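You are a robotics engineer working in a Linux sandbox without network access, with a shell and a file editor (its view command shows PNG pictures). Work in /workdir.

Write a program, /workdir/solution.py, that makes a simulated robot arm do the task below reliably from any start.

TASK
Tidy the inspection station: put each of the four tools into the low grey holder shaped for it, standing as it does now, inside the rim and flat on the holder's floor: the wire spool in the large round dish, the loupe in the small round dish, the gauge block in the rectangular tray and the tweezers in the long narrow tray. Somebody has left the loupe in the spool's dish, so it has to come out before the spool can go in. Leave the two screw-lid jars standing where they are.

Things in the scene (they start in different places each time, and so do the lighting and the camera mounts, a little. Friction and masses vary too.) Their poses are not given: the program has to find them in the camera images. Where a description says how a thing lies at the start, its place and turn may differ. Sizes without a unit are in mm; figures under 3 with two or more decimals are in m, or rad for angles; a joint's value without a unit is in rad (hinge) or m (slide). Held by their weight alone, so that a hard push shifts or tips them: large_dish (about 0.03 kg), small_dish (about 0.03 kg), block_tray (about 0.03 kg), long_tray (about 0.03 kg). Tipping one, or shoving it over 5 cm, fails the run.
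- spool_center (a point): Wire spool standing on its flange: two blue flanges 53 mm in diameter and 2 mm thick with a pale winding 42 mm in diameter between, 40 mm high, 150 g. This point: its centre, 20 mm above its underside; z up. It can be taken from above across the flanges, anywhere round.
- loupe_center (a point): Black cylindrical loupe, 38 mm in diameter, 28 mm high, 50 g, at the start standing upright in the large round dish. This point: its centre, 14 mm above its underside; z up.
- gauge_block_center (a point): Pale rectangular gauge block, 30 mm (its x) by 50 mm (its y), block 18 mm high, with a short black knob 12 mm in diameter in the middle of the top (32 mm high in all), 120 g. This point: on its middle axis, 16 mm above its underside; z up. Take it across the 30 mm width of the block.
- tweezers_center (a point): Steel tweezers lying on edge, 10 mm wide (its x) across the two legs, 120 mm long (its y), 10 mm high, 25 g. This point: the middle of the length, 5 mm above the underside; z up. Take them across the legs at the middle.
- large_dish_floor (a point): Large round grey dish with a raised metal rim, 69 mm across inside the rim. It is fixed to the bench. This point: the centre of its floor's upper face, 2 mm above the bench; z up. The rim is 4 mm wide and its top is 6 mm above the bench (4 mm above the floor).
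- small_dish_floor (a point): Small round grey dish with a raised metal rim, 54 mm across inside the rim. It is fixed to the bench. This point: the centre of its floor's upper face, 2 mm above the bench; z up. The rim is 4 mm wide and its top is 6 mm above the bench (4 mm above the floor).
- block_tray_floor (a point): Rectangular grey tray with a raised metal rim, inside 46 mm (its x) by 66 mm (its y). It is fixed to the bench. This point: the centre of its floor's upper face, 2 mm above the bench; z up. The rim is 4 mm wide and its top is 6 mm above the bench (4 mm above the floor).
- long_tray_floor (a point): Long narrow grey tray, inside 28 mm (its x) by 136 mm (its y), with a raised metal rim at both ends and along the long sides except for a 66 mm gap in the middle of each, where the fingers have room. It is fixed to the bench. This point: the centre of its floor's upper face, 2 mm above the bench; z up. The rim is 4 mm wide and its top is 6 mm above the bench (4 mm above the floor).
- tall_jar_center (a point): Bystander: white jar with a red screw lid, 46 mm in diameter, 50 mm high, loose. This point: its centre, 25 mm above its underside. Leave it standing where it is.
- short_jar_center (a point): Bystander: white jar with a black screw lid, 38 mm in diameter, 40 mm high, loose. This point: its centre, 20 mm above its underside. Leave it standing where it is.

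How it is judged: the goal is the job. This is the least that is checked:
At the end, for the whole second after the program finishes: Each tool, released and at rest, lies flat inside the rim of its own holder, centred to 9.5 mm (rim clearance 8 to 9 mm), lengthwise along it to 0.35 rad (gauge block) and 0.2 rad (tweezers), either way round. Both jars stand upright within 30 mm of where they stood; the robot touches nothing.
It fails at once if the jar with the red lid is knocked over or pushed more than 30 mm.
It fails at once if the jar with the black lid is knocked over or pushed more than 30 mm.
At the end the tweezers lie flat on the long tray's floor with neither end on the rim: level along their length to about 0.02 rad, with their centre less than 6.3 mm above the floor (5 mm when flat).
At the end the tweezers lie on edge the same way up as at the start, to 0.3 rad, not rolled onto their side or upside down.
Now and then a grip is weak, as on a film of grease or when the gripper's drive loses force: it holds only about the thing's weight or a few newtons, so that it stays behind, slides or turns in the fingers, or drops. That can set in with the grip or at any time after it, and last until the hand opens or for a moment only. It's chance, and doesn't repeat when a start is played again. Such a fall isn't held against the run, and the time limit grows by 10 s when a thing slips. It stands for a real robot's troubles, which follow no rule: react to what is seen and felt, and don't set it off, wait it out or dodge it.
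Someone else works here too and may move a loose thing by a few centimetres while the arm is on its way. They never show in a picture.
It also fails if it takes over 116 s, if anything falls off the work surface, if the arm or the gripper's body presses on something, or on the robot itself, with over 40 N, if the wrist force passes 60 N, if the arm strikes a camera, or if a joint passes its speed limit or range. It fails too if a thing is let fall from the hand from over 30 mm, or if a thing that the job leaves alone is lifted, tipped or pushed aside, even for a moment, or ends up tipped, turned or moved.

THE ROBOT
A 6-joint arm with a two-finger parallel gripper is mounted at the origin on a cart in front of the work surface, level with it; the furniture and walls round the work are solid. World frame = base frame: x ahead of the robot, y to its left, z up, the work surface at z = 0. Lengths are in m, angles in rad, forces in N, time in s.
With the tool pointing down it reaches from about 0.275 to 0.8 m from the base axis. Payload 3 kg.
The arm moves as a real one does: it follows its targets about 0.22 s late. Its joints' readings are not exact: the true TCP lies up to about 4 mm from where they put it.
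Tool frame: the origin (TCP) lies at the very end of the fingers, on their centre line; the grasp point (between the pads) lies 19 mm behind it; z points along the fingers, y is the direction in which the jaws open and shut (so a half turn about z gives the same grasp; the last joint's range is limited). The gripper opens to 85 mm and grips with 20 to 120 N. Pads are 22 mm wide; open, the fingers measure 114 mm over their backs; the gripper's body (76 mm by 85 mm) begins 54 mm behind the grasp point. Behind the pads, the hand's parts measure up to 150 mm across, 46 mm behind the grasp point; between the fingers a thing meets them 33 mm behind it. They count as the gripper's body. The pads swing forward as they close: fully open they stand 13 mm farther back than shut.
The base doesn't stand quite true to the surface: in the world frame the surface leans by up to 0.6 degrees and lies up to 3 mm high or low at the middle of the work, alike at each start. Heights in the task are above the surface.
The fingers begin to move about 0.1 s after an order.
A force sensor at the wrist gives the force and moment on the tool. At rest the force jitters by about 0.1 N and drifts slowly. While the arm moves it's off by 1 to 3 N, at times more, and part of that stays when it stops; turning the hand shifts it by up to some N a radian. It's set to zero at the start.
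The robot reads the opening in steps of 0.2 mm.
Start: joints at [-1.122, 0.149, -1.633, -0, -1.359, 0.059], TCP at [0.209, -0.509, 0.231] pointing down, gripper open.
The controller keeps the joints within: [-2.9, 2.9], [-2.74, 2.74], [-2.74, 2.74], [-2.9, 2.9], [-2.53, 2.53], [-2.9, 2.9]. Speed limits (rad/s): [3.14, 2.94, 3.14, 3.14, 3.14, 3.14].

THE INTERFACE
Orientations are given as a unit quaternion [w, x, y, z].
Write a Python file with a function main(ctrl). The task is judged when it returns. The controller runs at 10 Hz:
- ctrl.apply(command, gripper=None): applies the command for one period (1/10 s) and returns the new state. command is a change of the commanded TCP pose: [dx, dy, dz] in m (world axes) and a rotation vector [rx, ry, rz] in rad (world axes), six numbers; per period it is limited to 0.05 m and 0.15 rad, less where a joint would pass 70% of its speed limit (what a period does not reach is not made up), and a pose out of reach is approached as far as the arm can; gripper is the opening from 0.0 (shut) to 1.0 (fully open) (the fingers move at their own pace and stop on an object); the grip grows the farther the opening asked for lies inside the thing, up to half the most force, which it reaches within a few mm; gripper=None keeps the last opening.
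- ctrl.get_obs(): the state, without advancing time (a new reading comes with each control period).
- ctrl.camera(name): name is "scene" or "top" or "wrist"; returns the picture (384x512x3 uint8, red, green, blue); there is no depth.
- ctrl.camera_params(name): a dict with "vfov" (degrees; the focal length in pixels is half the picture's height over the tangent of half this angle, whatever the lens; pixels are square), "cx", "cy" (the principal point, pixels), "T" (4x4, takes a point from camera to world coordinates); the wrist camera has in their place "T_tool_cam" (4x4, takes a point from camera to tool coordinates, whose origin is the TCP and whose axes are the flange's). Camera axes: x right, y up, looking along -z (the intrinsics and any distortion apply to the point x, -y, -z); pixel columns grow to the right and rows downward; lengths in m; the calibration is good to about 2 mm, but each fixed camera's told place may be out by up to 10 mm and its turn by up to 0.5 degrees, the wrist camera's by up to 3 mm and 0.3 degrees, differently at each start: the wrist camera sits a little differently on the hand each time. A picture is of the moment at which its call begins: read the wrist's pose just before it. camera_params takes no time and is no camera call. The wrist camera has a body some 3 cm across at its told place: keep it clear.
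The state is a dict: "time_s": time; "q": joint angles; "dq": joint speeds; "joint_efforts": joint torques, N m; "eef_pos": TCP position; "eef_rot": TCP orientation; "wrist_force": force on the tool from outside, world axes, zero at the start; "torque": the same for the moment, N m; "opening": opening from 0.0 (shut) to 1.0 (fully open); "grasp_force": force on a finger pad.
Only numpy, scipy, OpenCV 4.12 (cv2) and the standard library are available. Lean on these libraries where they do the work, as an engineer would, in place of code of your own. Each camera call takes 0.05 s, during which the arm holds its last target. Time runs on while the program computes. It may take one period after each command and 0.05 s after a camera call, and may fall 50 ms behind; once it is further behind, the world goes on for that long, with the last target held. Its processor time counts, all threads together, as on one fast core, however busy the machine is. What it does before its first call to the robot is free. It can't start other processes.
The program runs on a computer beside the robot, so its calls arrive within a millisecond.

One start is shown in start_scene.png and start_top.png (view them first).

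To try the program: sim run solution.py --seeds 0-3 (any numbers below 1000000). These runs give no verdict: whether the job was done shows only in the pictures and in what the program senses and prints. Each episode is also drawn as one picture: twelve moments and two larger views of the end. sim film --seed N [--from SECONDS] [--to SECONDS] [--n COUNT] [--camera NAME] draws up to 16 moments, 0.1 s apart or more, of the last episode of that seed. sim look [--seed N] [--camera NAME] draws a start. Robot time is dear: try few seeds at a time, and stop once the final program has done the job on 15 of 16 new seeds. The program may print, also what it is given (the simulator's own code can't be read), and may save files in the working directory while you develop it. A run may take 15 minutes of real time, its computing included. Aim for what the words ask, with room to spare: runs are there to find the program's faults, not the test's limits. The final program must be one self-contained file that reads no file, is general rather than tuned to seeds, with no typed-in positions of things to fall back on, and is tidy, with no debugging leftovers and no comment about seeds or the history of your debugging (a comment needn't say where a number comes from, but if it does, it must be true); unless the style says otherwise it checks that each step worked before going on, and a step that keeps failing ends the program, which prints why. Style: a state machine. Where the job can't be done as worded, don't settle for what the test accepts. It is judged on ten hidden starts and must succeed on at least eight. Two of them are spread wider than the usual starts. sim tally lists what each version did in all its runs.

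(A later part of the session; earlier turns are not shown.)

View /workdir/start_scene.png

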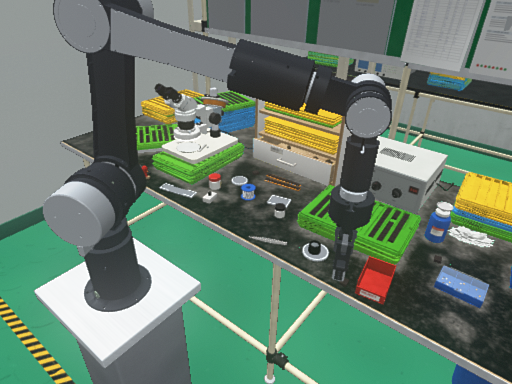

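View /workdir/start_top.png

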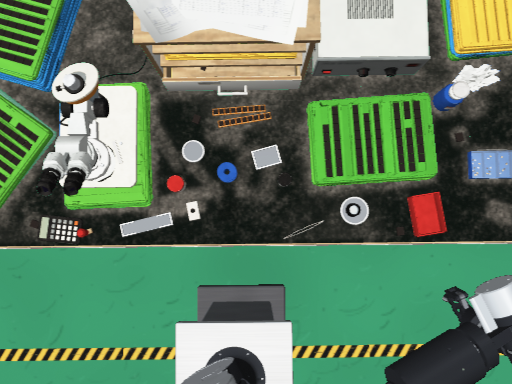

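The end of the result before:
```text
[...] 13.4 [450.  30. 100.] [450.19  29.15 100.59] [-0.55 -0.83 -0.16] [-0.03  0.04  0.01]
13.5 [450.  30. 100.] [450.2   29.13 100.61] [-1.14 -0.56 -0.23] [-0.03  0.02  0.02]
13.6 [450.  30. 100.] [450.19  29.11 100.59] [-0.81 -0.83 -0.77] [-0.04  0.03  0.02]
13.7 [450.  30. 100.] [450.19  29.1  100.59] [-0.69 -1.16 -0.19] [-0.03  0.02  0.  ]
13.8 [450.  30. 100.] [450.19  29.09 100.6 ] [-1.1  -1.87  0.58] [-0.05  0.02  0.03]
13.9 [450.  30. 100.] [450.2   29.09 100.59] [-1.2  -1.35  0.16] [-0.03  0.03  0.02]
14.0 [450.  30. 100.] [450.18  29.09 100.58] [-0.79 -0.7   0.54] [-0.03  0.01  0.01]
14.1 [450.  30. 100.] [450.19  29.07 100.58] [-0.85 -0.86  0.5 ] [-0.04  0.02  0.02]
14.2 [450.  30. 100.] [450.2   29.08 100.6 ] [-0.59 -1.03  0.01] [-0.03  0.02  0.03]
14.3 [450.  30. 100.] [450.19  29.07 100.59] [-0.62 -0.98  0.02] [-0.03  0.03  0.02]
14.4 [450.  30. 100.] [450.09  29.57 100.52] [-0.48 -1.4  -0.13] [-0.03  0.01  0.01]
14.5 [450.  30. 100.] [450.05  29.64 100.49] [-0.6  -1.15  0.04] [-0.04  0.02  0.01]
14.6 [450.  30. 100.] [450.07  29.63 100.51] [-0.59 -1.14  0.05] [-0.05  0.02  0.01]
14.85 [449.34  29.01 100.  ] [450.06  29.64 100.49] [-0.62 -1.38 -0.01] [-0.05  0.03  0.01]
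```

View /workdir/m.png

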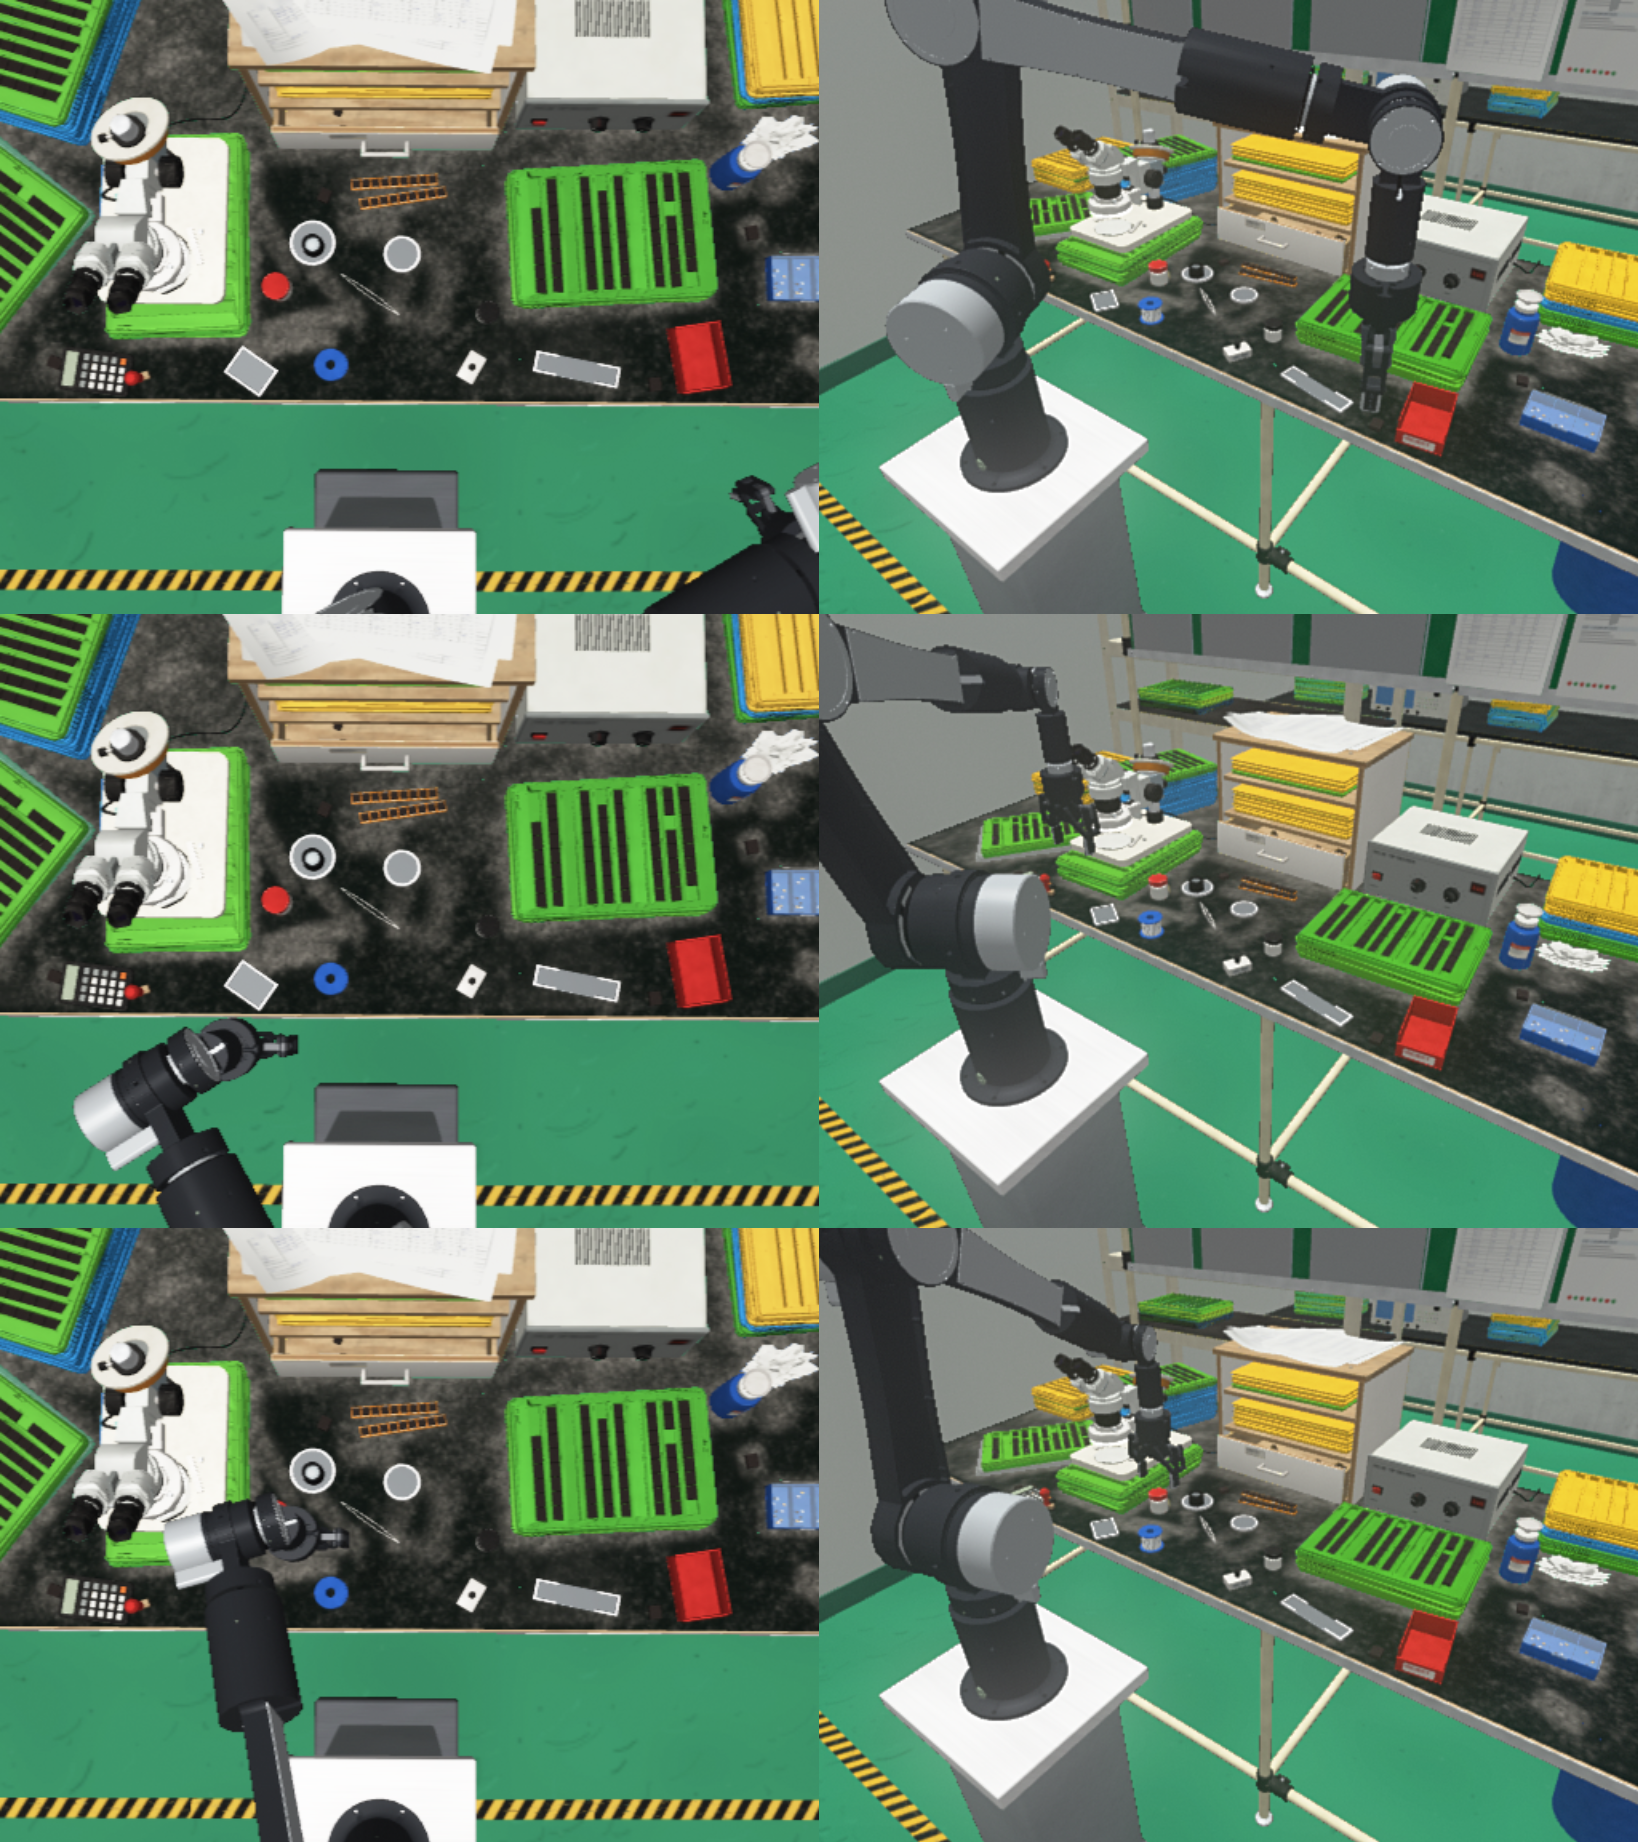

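```bash
cd /workdir; cat > u.py <<'E'
import pickle,cv2,numpy as np
from scipy.spatial.transform import Rotation as R
np.set_printoptions(precision=4, suppress=True, linewidth=200)
def cam(s):
    n,o,c,im=s
    f=192/np.tan(np.radians(c['vfov']/2))
    if 'T' in c: T=c['T']
    else:
        q=o['eef_rot'];T=np.eye(4);T[:3,:3]=R.from_quat([*q[1:],q[0]]).as_matrix();T[:3,3]=o['eef_pos'];T=T@c['T_tool_cam']
    K=np.array([[f,0,c['cx']],[0,f,c['cy']],[0,0,1]])
    return K@np.diag([1,-1,-1.])@np.linalg.inv(T)[:3]
def ortho(s,z,x1=.85,y1=.55,res=.001,w=1100,h=550):
    P=cam(s);A=np.array([[0,-res,x1],[-res,0,y1],[0,0,z],[0,0,1]])
    return cv2.warpPerspective(s[3][...,::-1],P@A,(w,h),flags=cv2.WARP_INVERSE_MAP|cv2.INTER_CUBIC)
def tri(s1,p1,s2,p2):
    X=cv2.triangulatePoints(cam(s1),cam(s2),np.array(p1,float).reshape(2,1),np.array(p2,float).reshape(2,1))[:,0];return X[:3]/X[3]
E
python3 -c "
from u import *
log,sh=pickle.load(open('d/e1.pkl','rb'))
a=ortho(sh[0],0.0);b=ortho(sh[1],0)
W=np.zeros_like(a)
for s in [s for s in sh if s[0]=='wrist'][1:9]:
    s=(s[0],s[1],s[2],s[3].copy()); s[3][240:]=0
    w=ortho(s,.004);m=w.max(2)>0;W[m]=w[m]
for im in a,b,W:
    for x in np.arange(.3,.9,.1): cv2.line(im,(0,int((.85-x)*1000)),(1100,int((.85-x)*1000)),(0,255,255),1);cv2.putText(im,'%.1f'%x,(0,int((.85-x)*1000)),0,.5,(0,0,255),2)
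    for y in np.arange(-.5,.6,.1): cv2.line(im,(int((.55-y)*1000),0),(int((.55-y)*1000),550),(0,255,255),1);cv2.putText(im,'%.1f'%y,(int((.55-y)*1000),540),0,.5,(0,0,255),2)
cv2.imwrite('m.png',np.vstack([a,b,W]))
cv2.imwrite('m2.png',np.hstack([cv2.resize(sh[0][3][40:240,0:200,::-1],None,fx=4,fy=4),cv2.resize(sh[1][3][40:240,100:300,::-1],None,fx=4,fy=4)]))
"
```

View /workdir/m.png

View /workdir/m2.png

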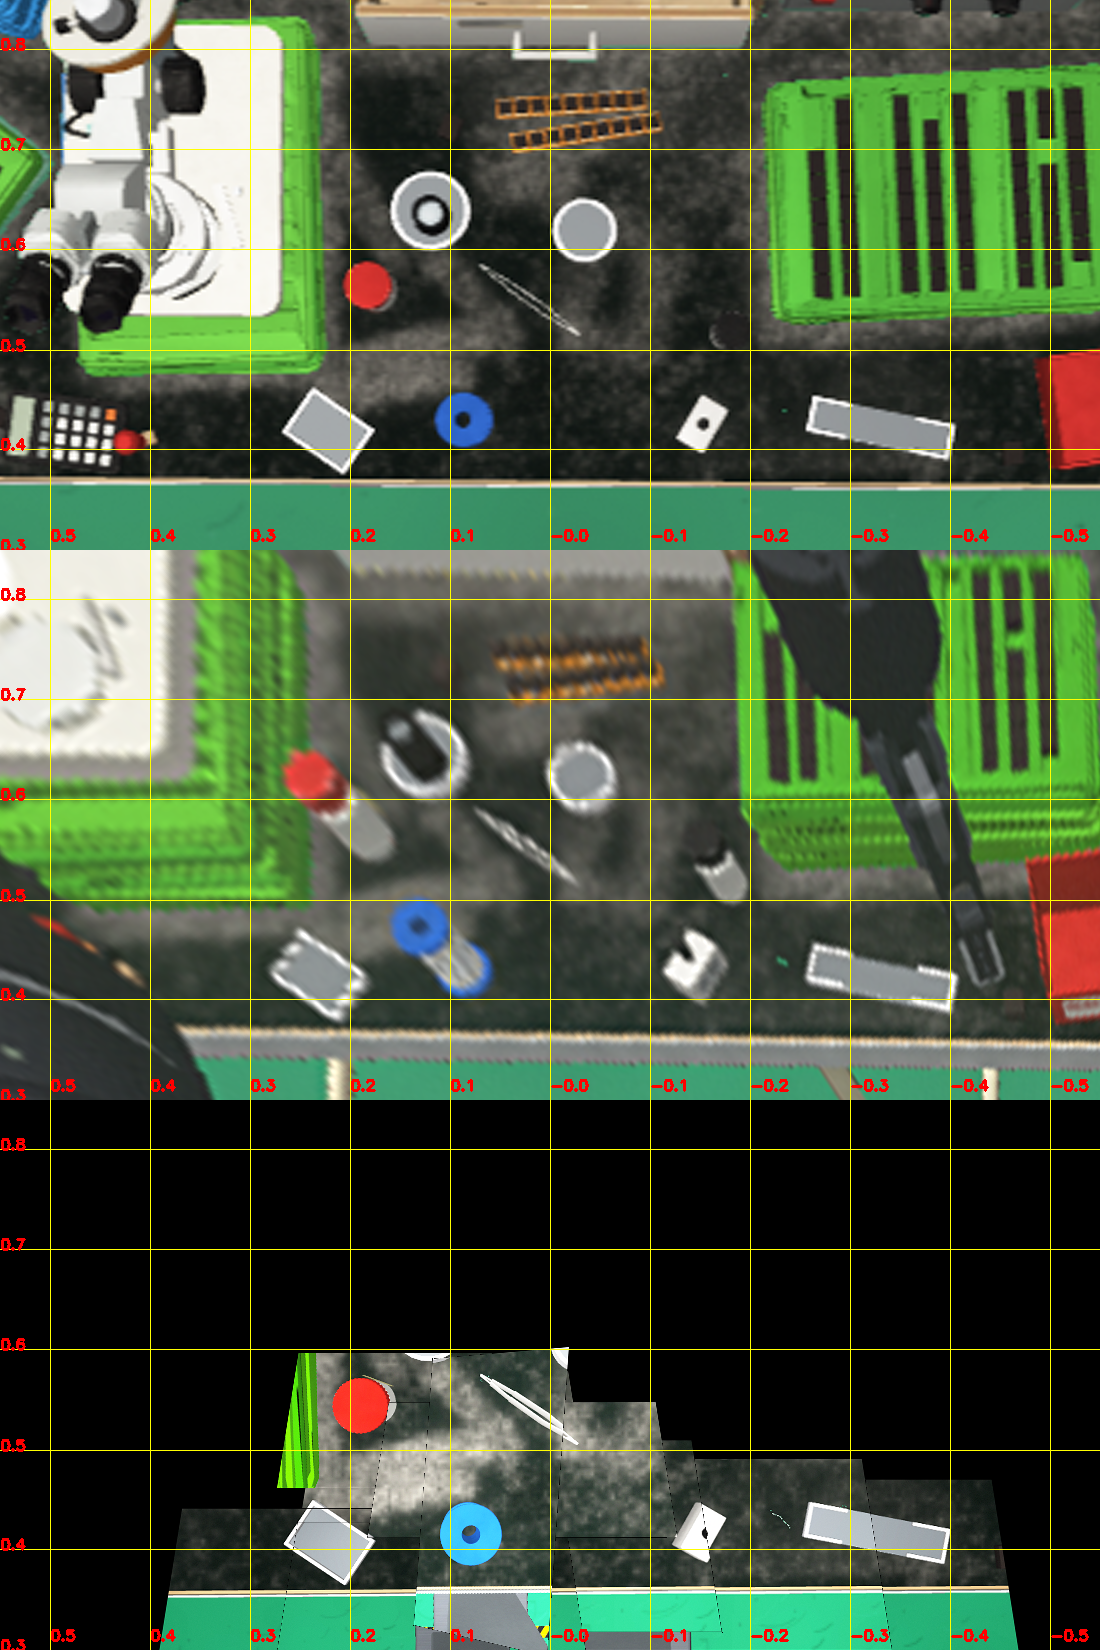

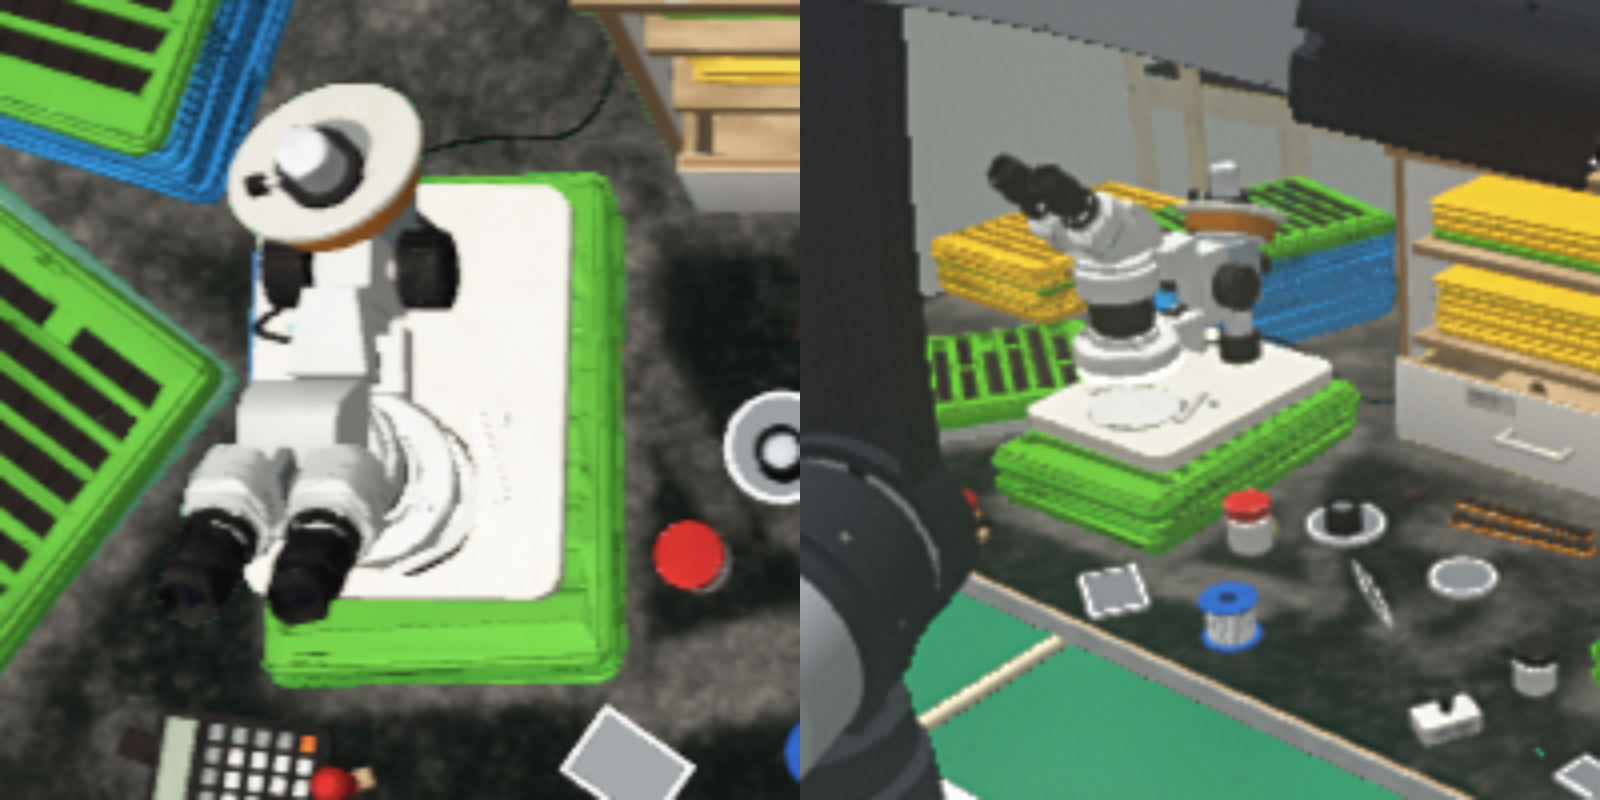

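```bash
cd /workdir; mkdir -p L; for s in $(seq 0 47); do f=$(sim look --seed $s --camera top | awk '{print $2}'); mv $f L/top_$s.png; done
python3 -c "
from u import *
log,sh=pickle.load(open('d/e1.pkl','rb'))
for a,b in [((300,590),(1040-800,200)),((190,590),(1005-800,170)),((560,595),(1165-800,455)),((615,680),(1165-800,505)),((440,270),(1238-800,288))]:
    print(tri(sh[0],(a[0]/4,a[1]/4+40),sh[1],(b[0]/4+100,b[1]/4+40)))
I=[cv2.imread(f'L/top_{i}.png')[90:265,100:440] for i in range(8,48)]
cv2.imwrite('m.png',np.vstack([np.hstack(I[i:i+5]) for i in range(0,40,5)]))"
```

View /workdir/m.png

```text
[0.5064 0.3305 0.3325]
[0.5062 0.3777 0.3525]
[0.5283 0.2481 0.0911]
[0.478  0.2133 0.0699]
[0.7136 0.3032 0.1884]
```

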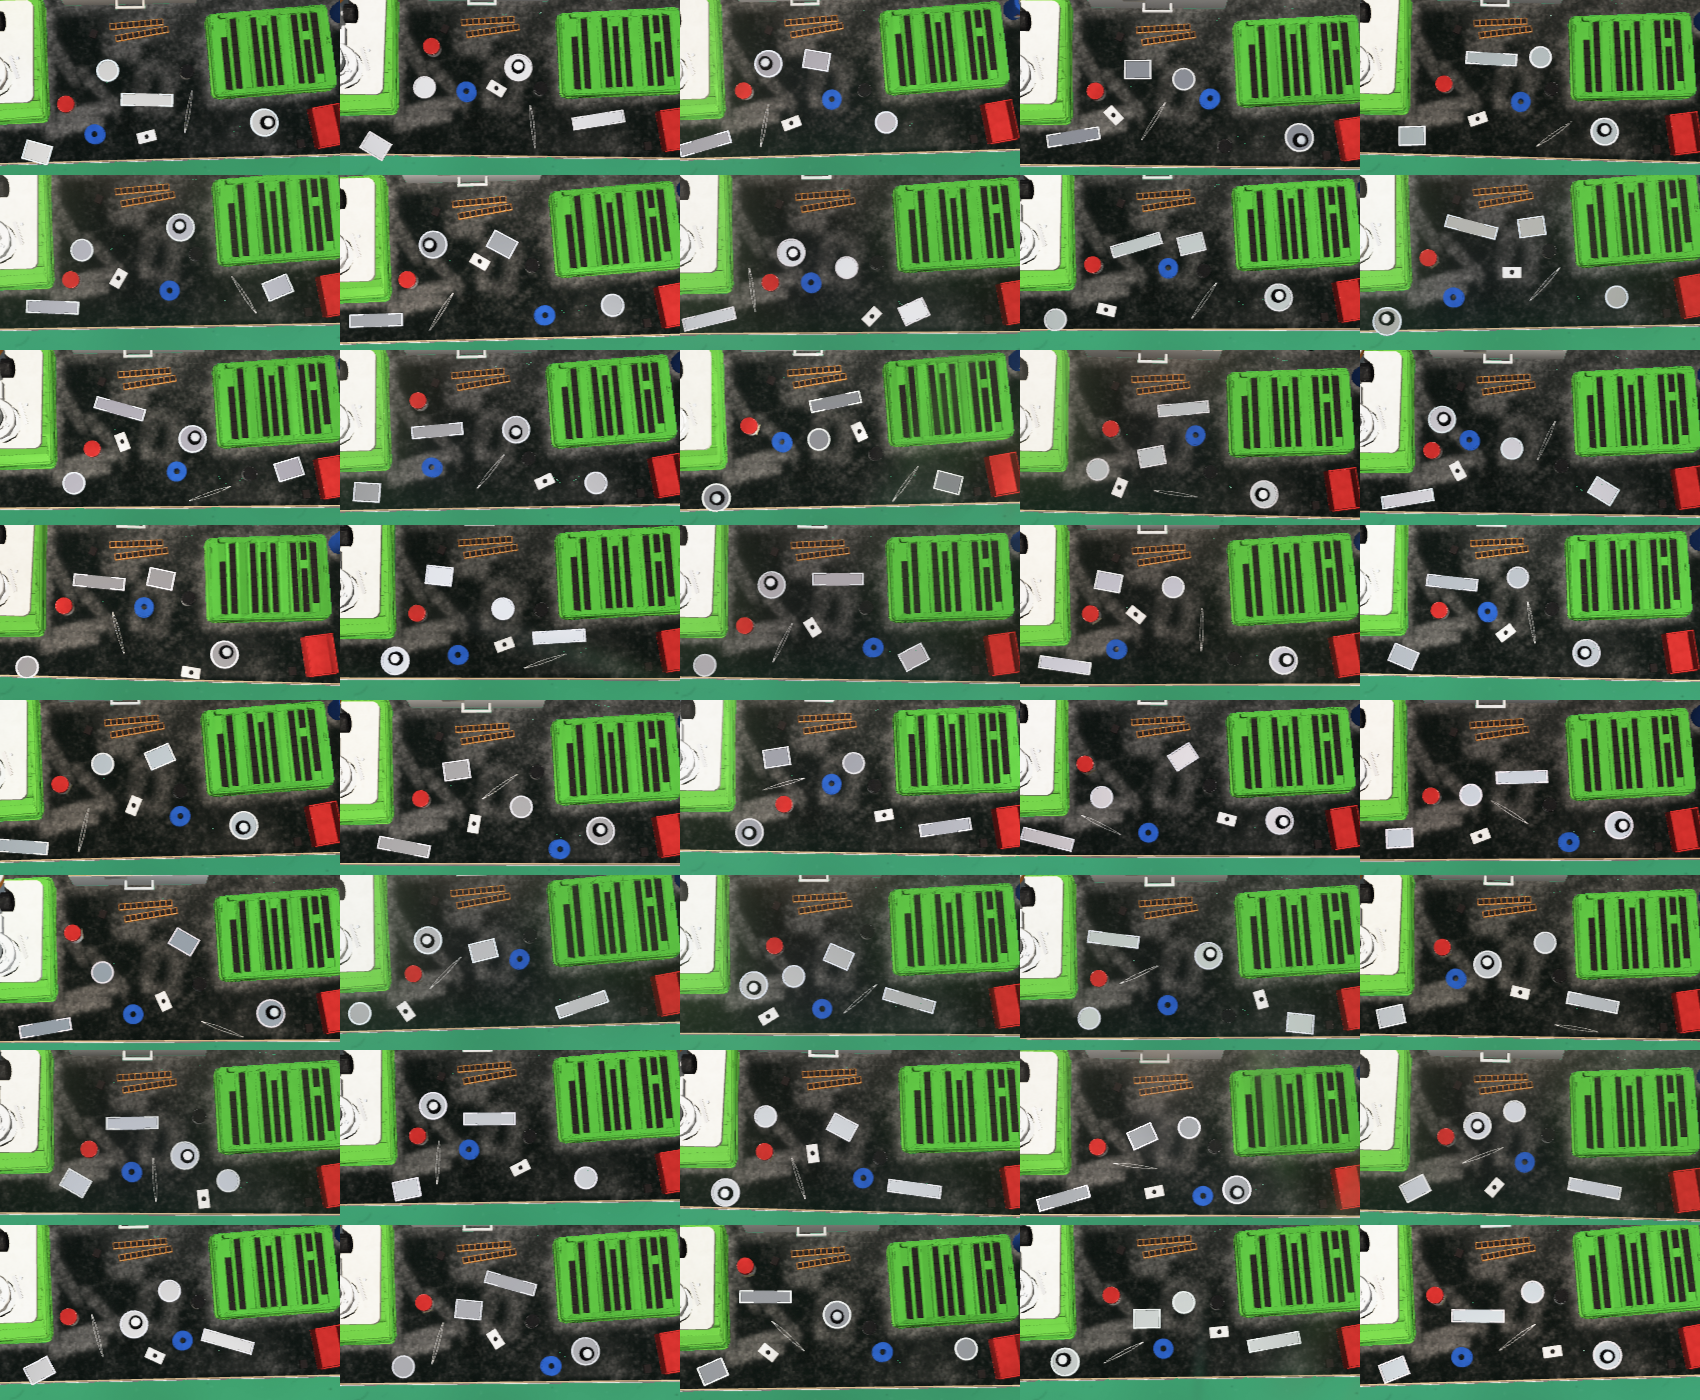

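```bash
cd /workdir; for s in $(seq 0 23); do f=$(sim look --seed $s --camera scene | awk '{print $2}'); mv $f L/scene_$s.png; done;  for s in $(seq 0 5); do f=$(sim look --seed $s --camera wrist | awk '{print $2}'); mv $f L/wrist_$s.png; done
python3 -c "
from u import *
log,sh=pickle.load(open('d/e1.pkl','rb'))
I=[cv2.resize(cv2.imread(f'L/scene_{i}.png')[140:290,130:370],None,fx=1.7,fy=1.7) for i in range(24)]
cv2.imwrite('m.png',np.vstack([np.hstack(I[i:i+4]) for i in range(0,24,4)]))
W=[s for s in sh if s[0]=='wrist']
a=[cv2.resize(cv2.imread(f'L/wrist_{i}.png')[225:345,40:470],None,fx=2,fy=2) for i in range(6)]
a=np.vstack([np.hstack(a[i:i+2]) for i in (0,2,4)])
b=np.hstack([ortho(W[6],z,.6,.1,.0002,860,600) for z in (.008,)]+[ortho(W[8],.008,.6,.1,.0002,860,600)])
cv2.imwrite('m2.png',np.vstack([a,b]))
P=cam(W[0]);o=W[0][1];q=o['eef_rot'];Rm=R.from_quat([*q[1:],q[0]]).as_matrix()
for y in (-.0425,.0425):
  for x in (.011,-.011):
    u=P@np.r_[o['eef_pos']+Rm@[x,y,-.013],1];print(x,y,u[:2]/u[2])
"
```

View /workdir/m.png

View /workdir/m2.png

```text
0.011 -0.0425 [119.7308 237.9739]
-0.011 -0.0425 [125.2289 297.8356]
0.011 0.0425 [379.7264 238.1431]
-0.011 0.0425 [374.7547 298.0305]
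```

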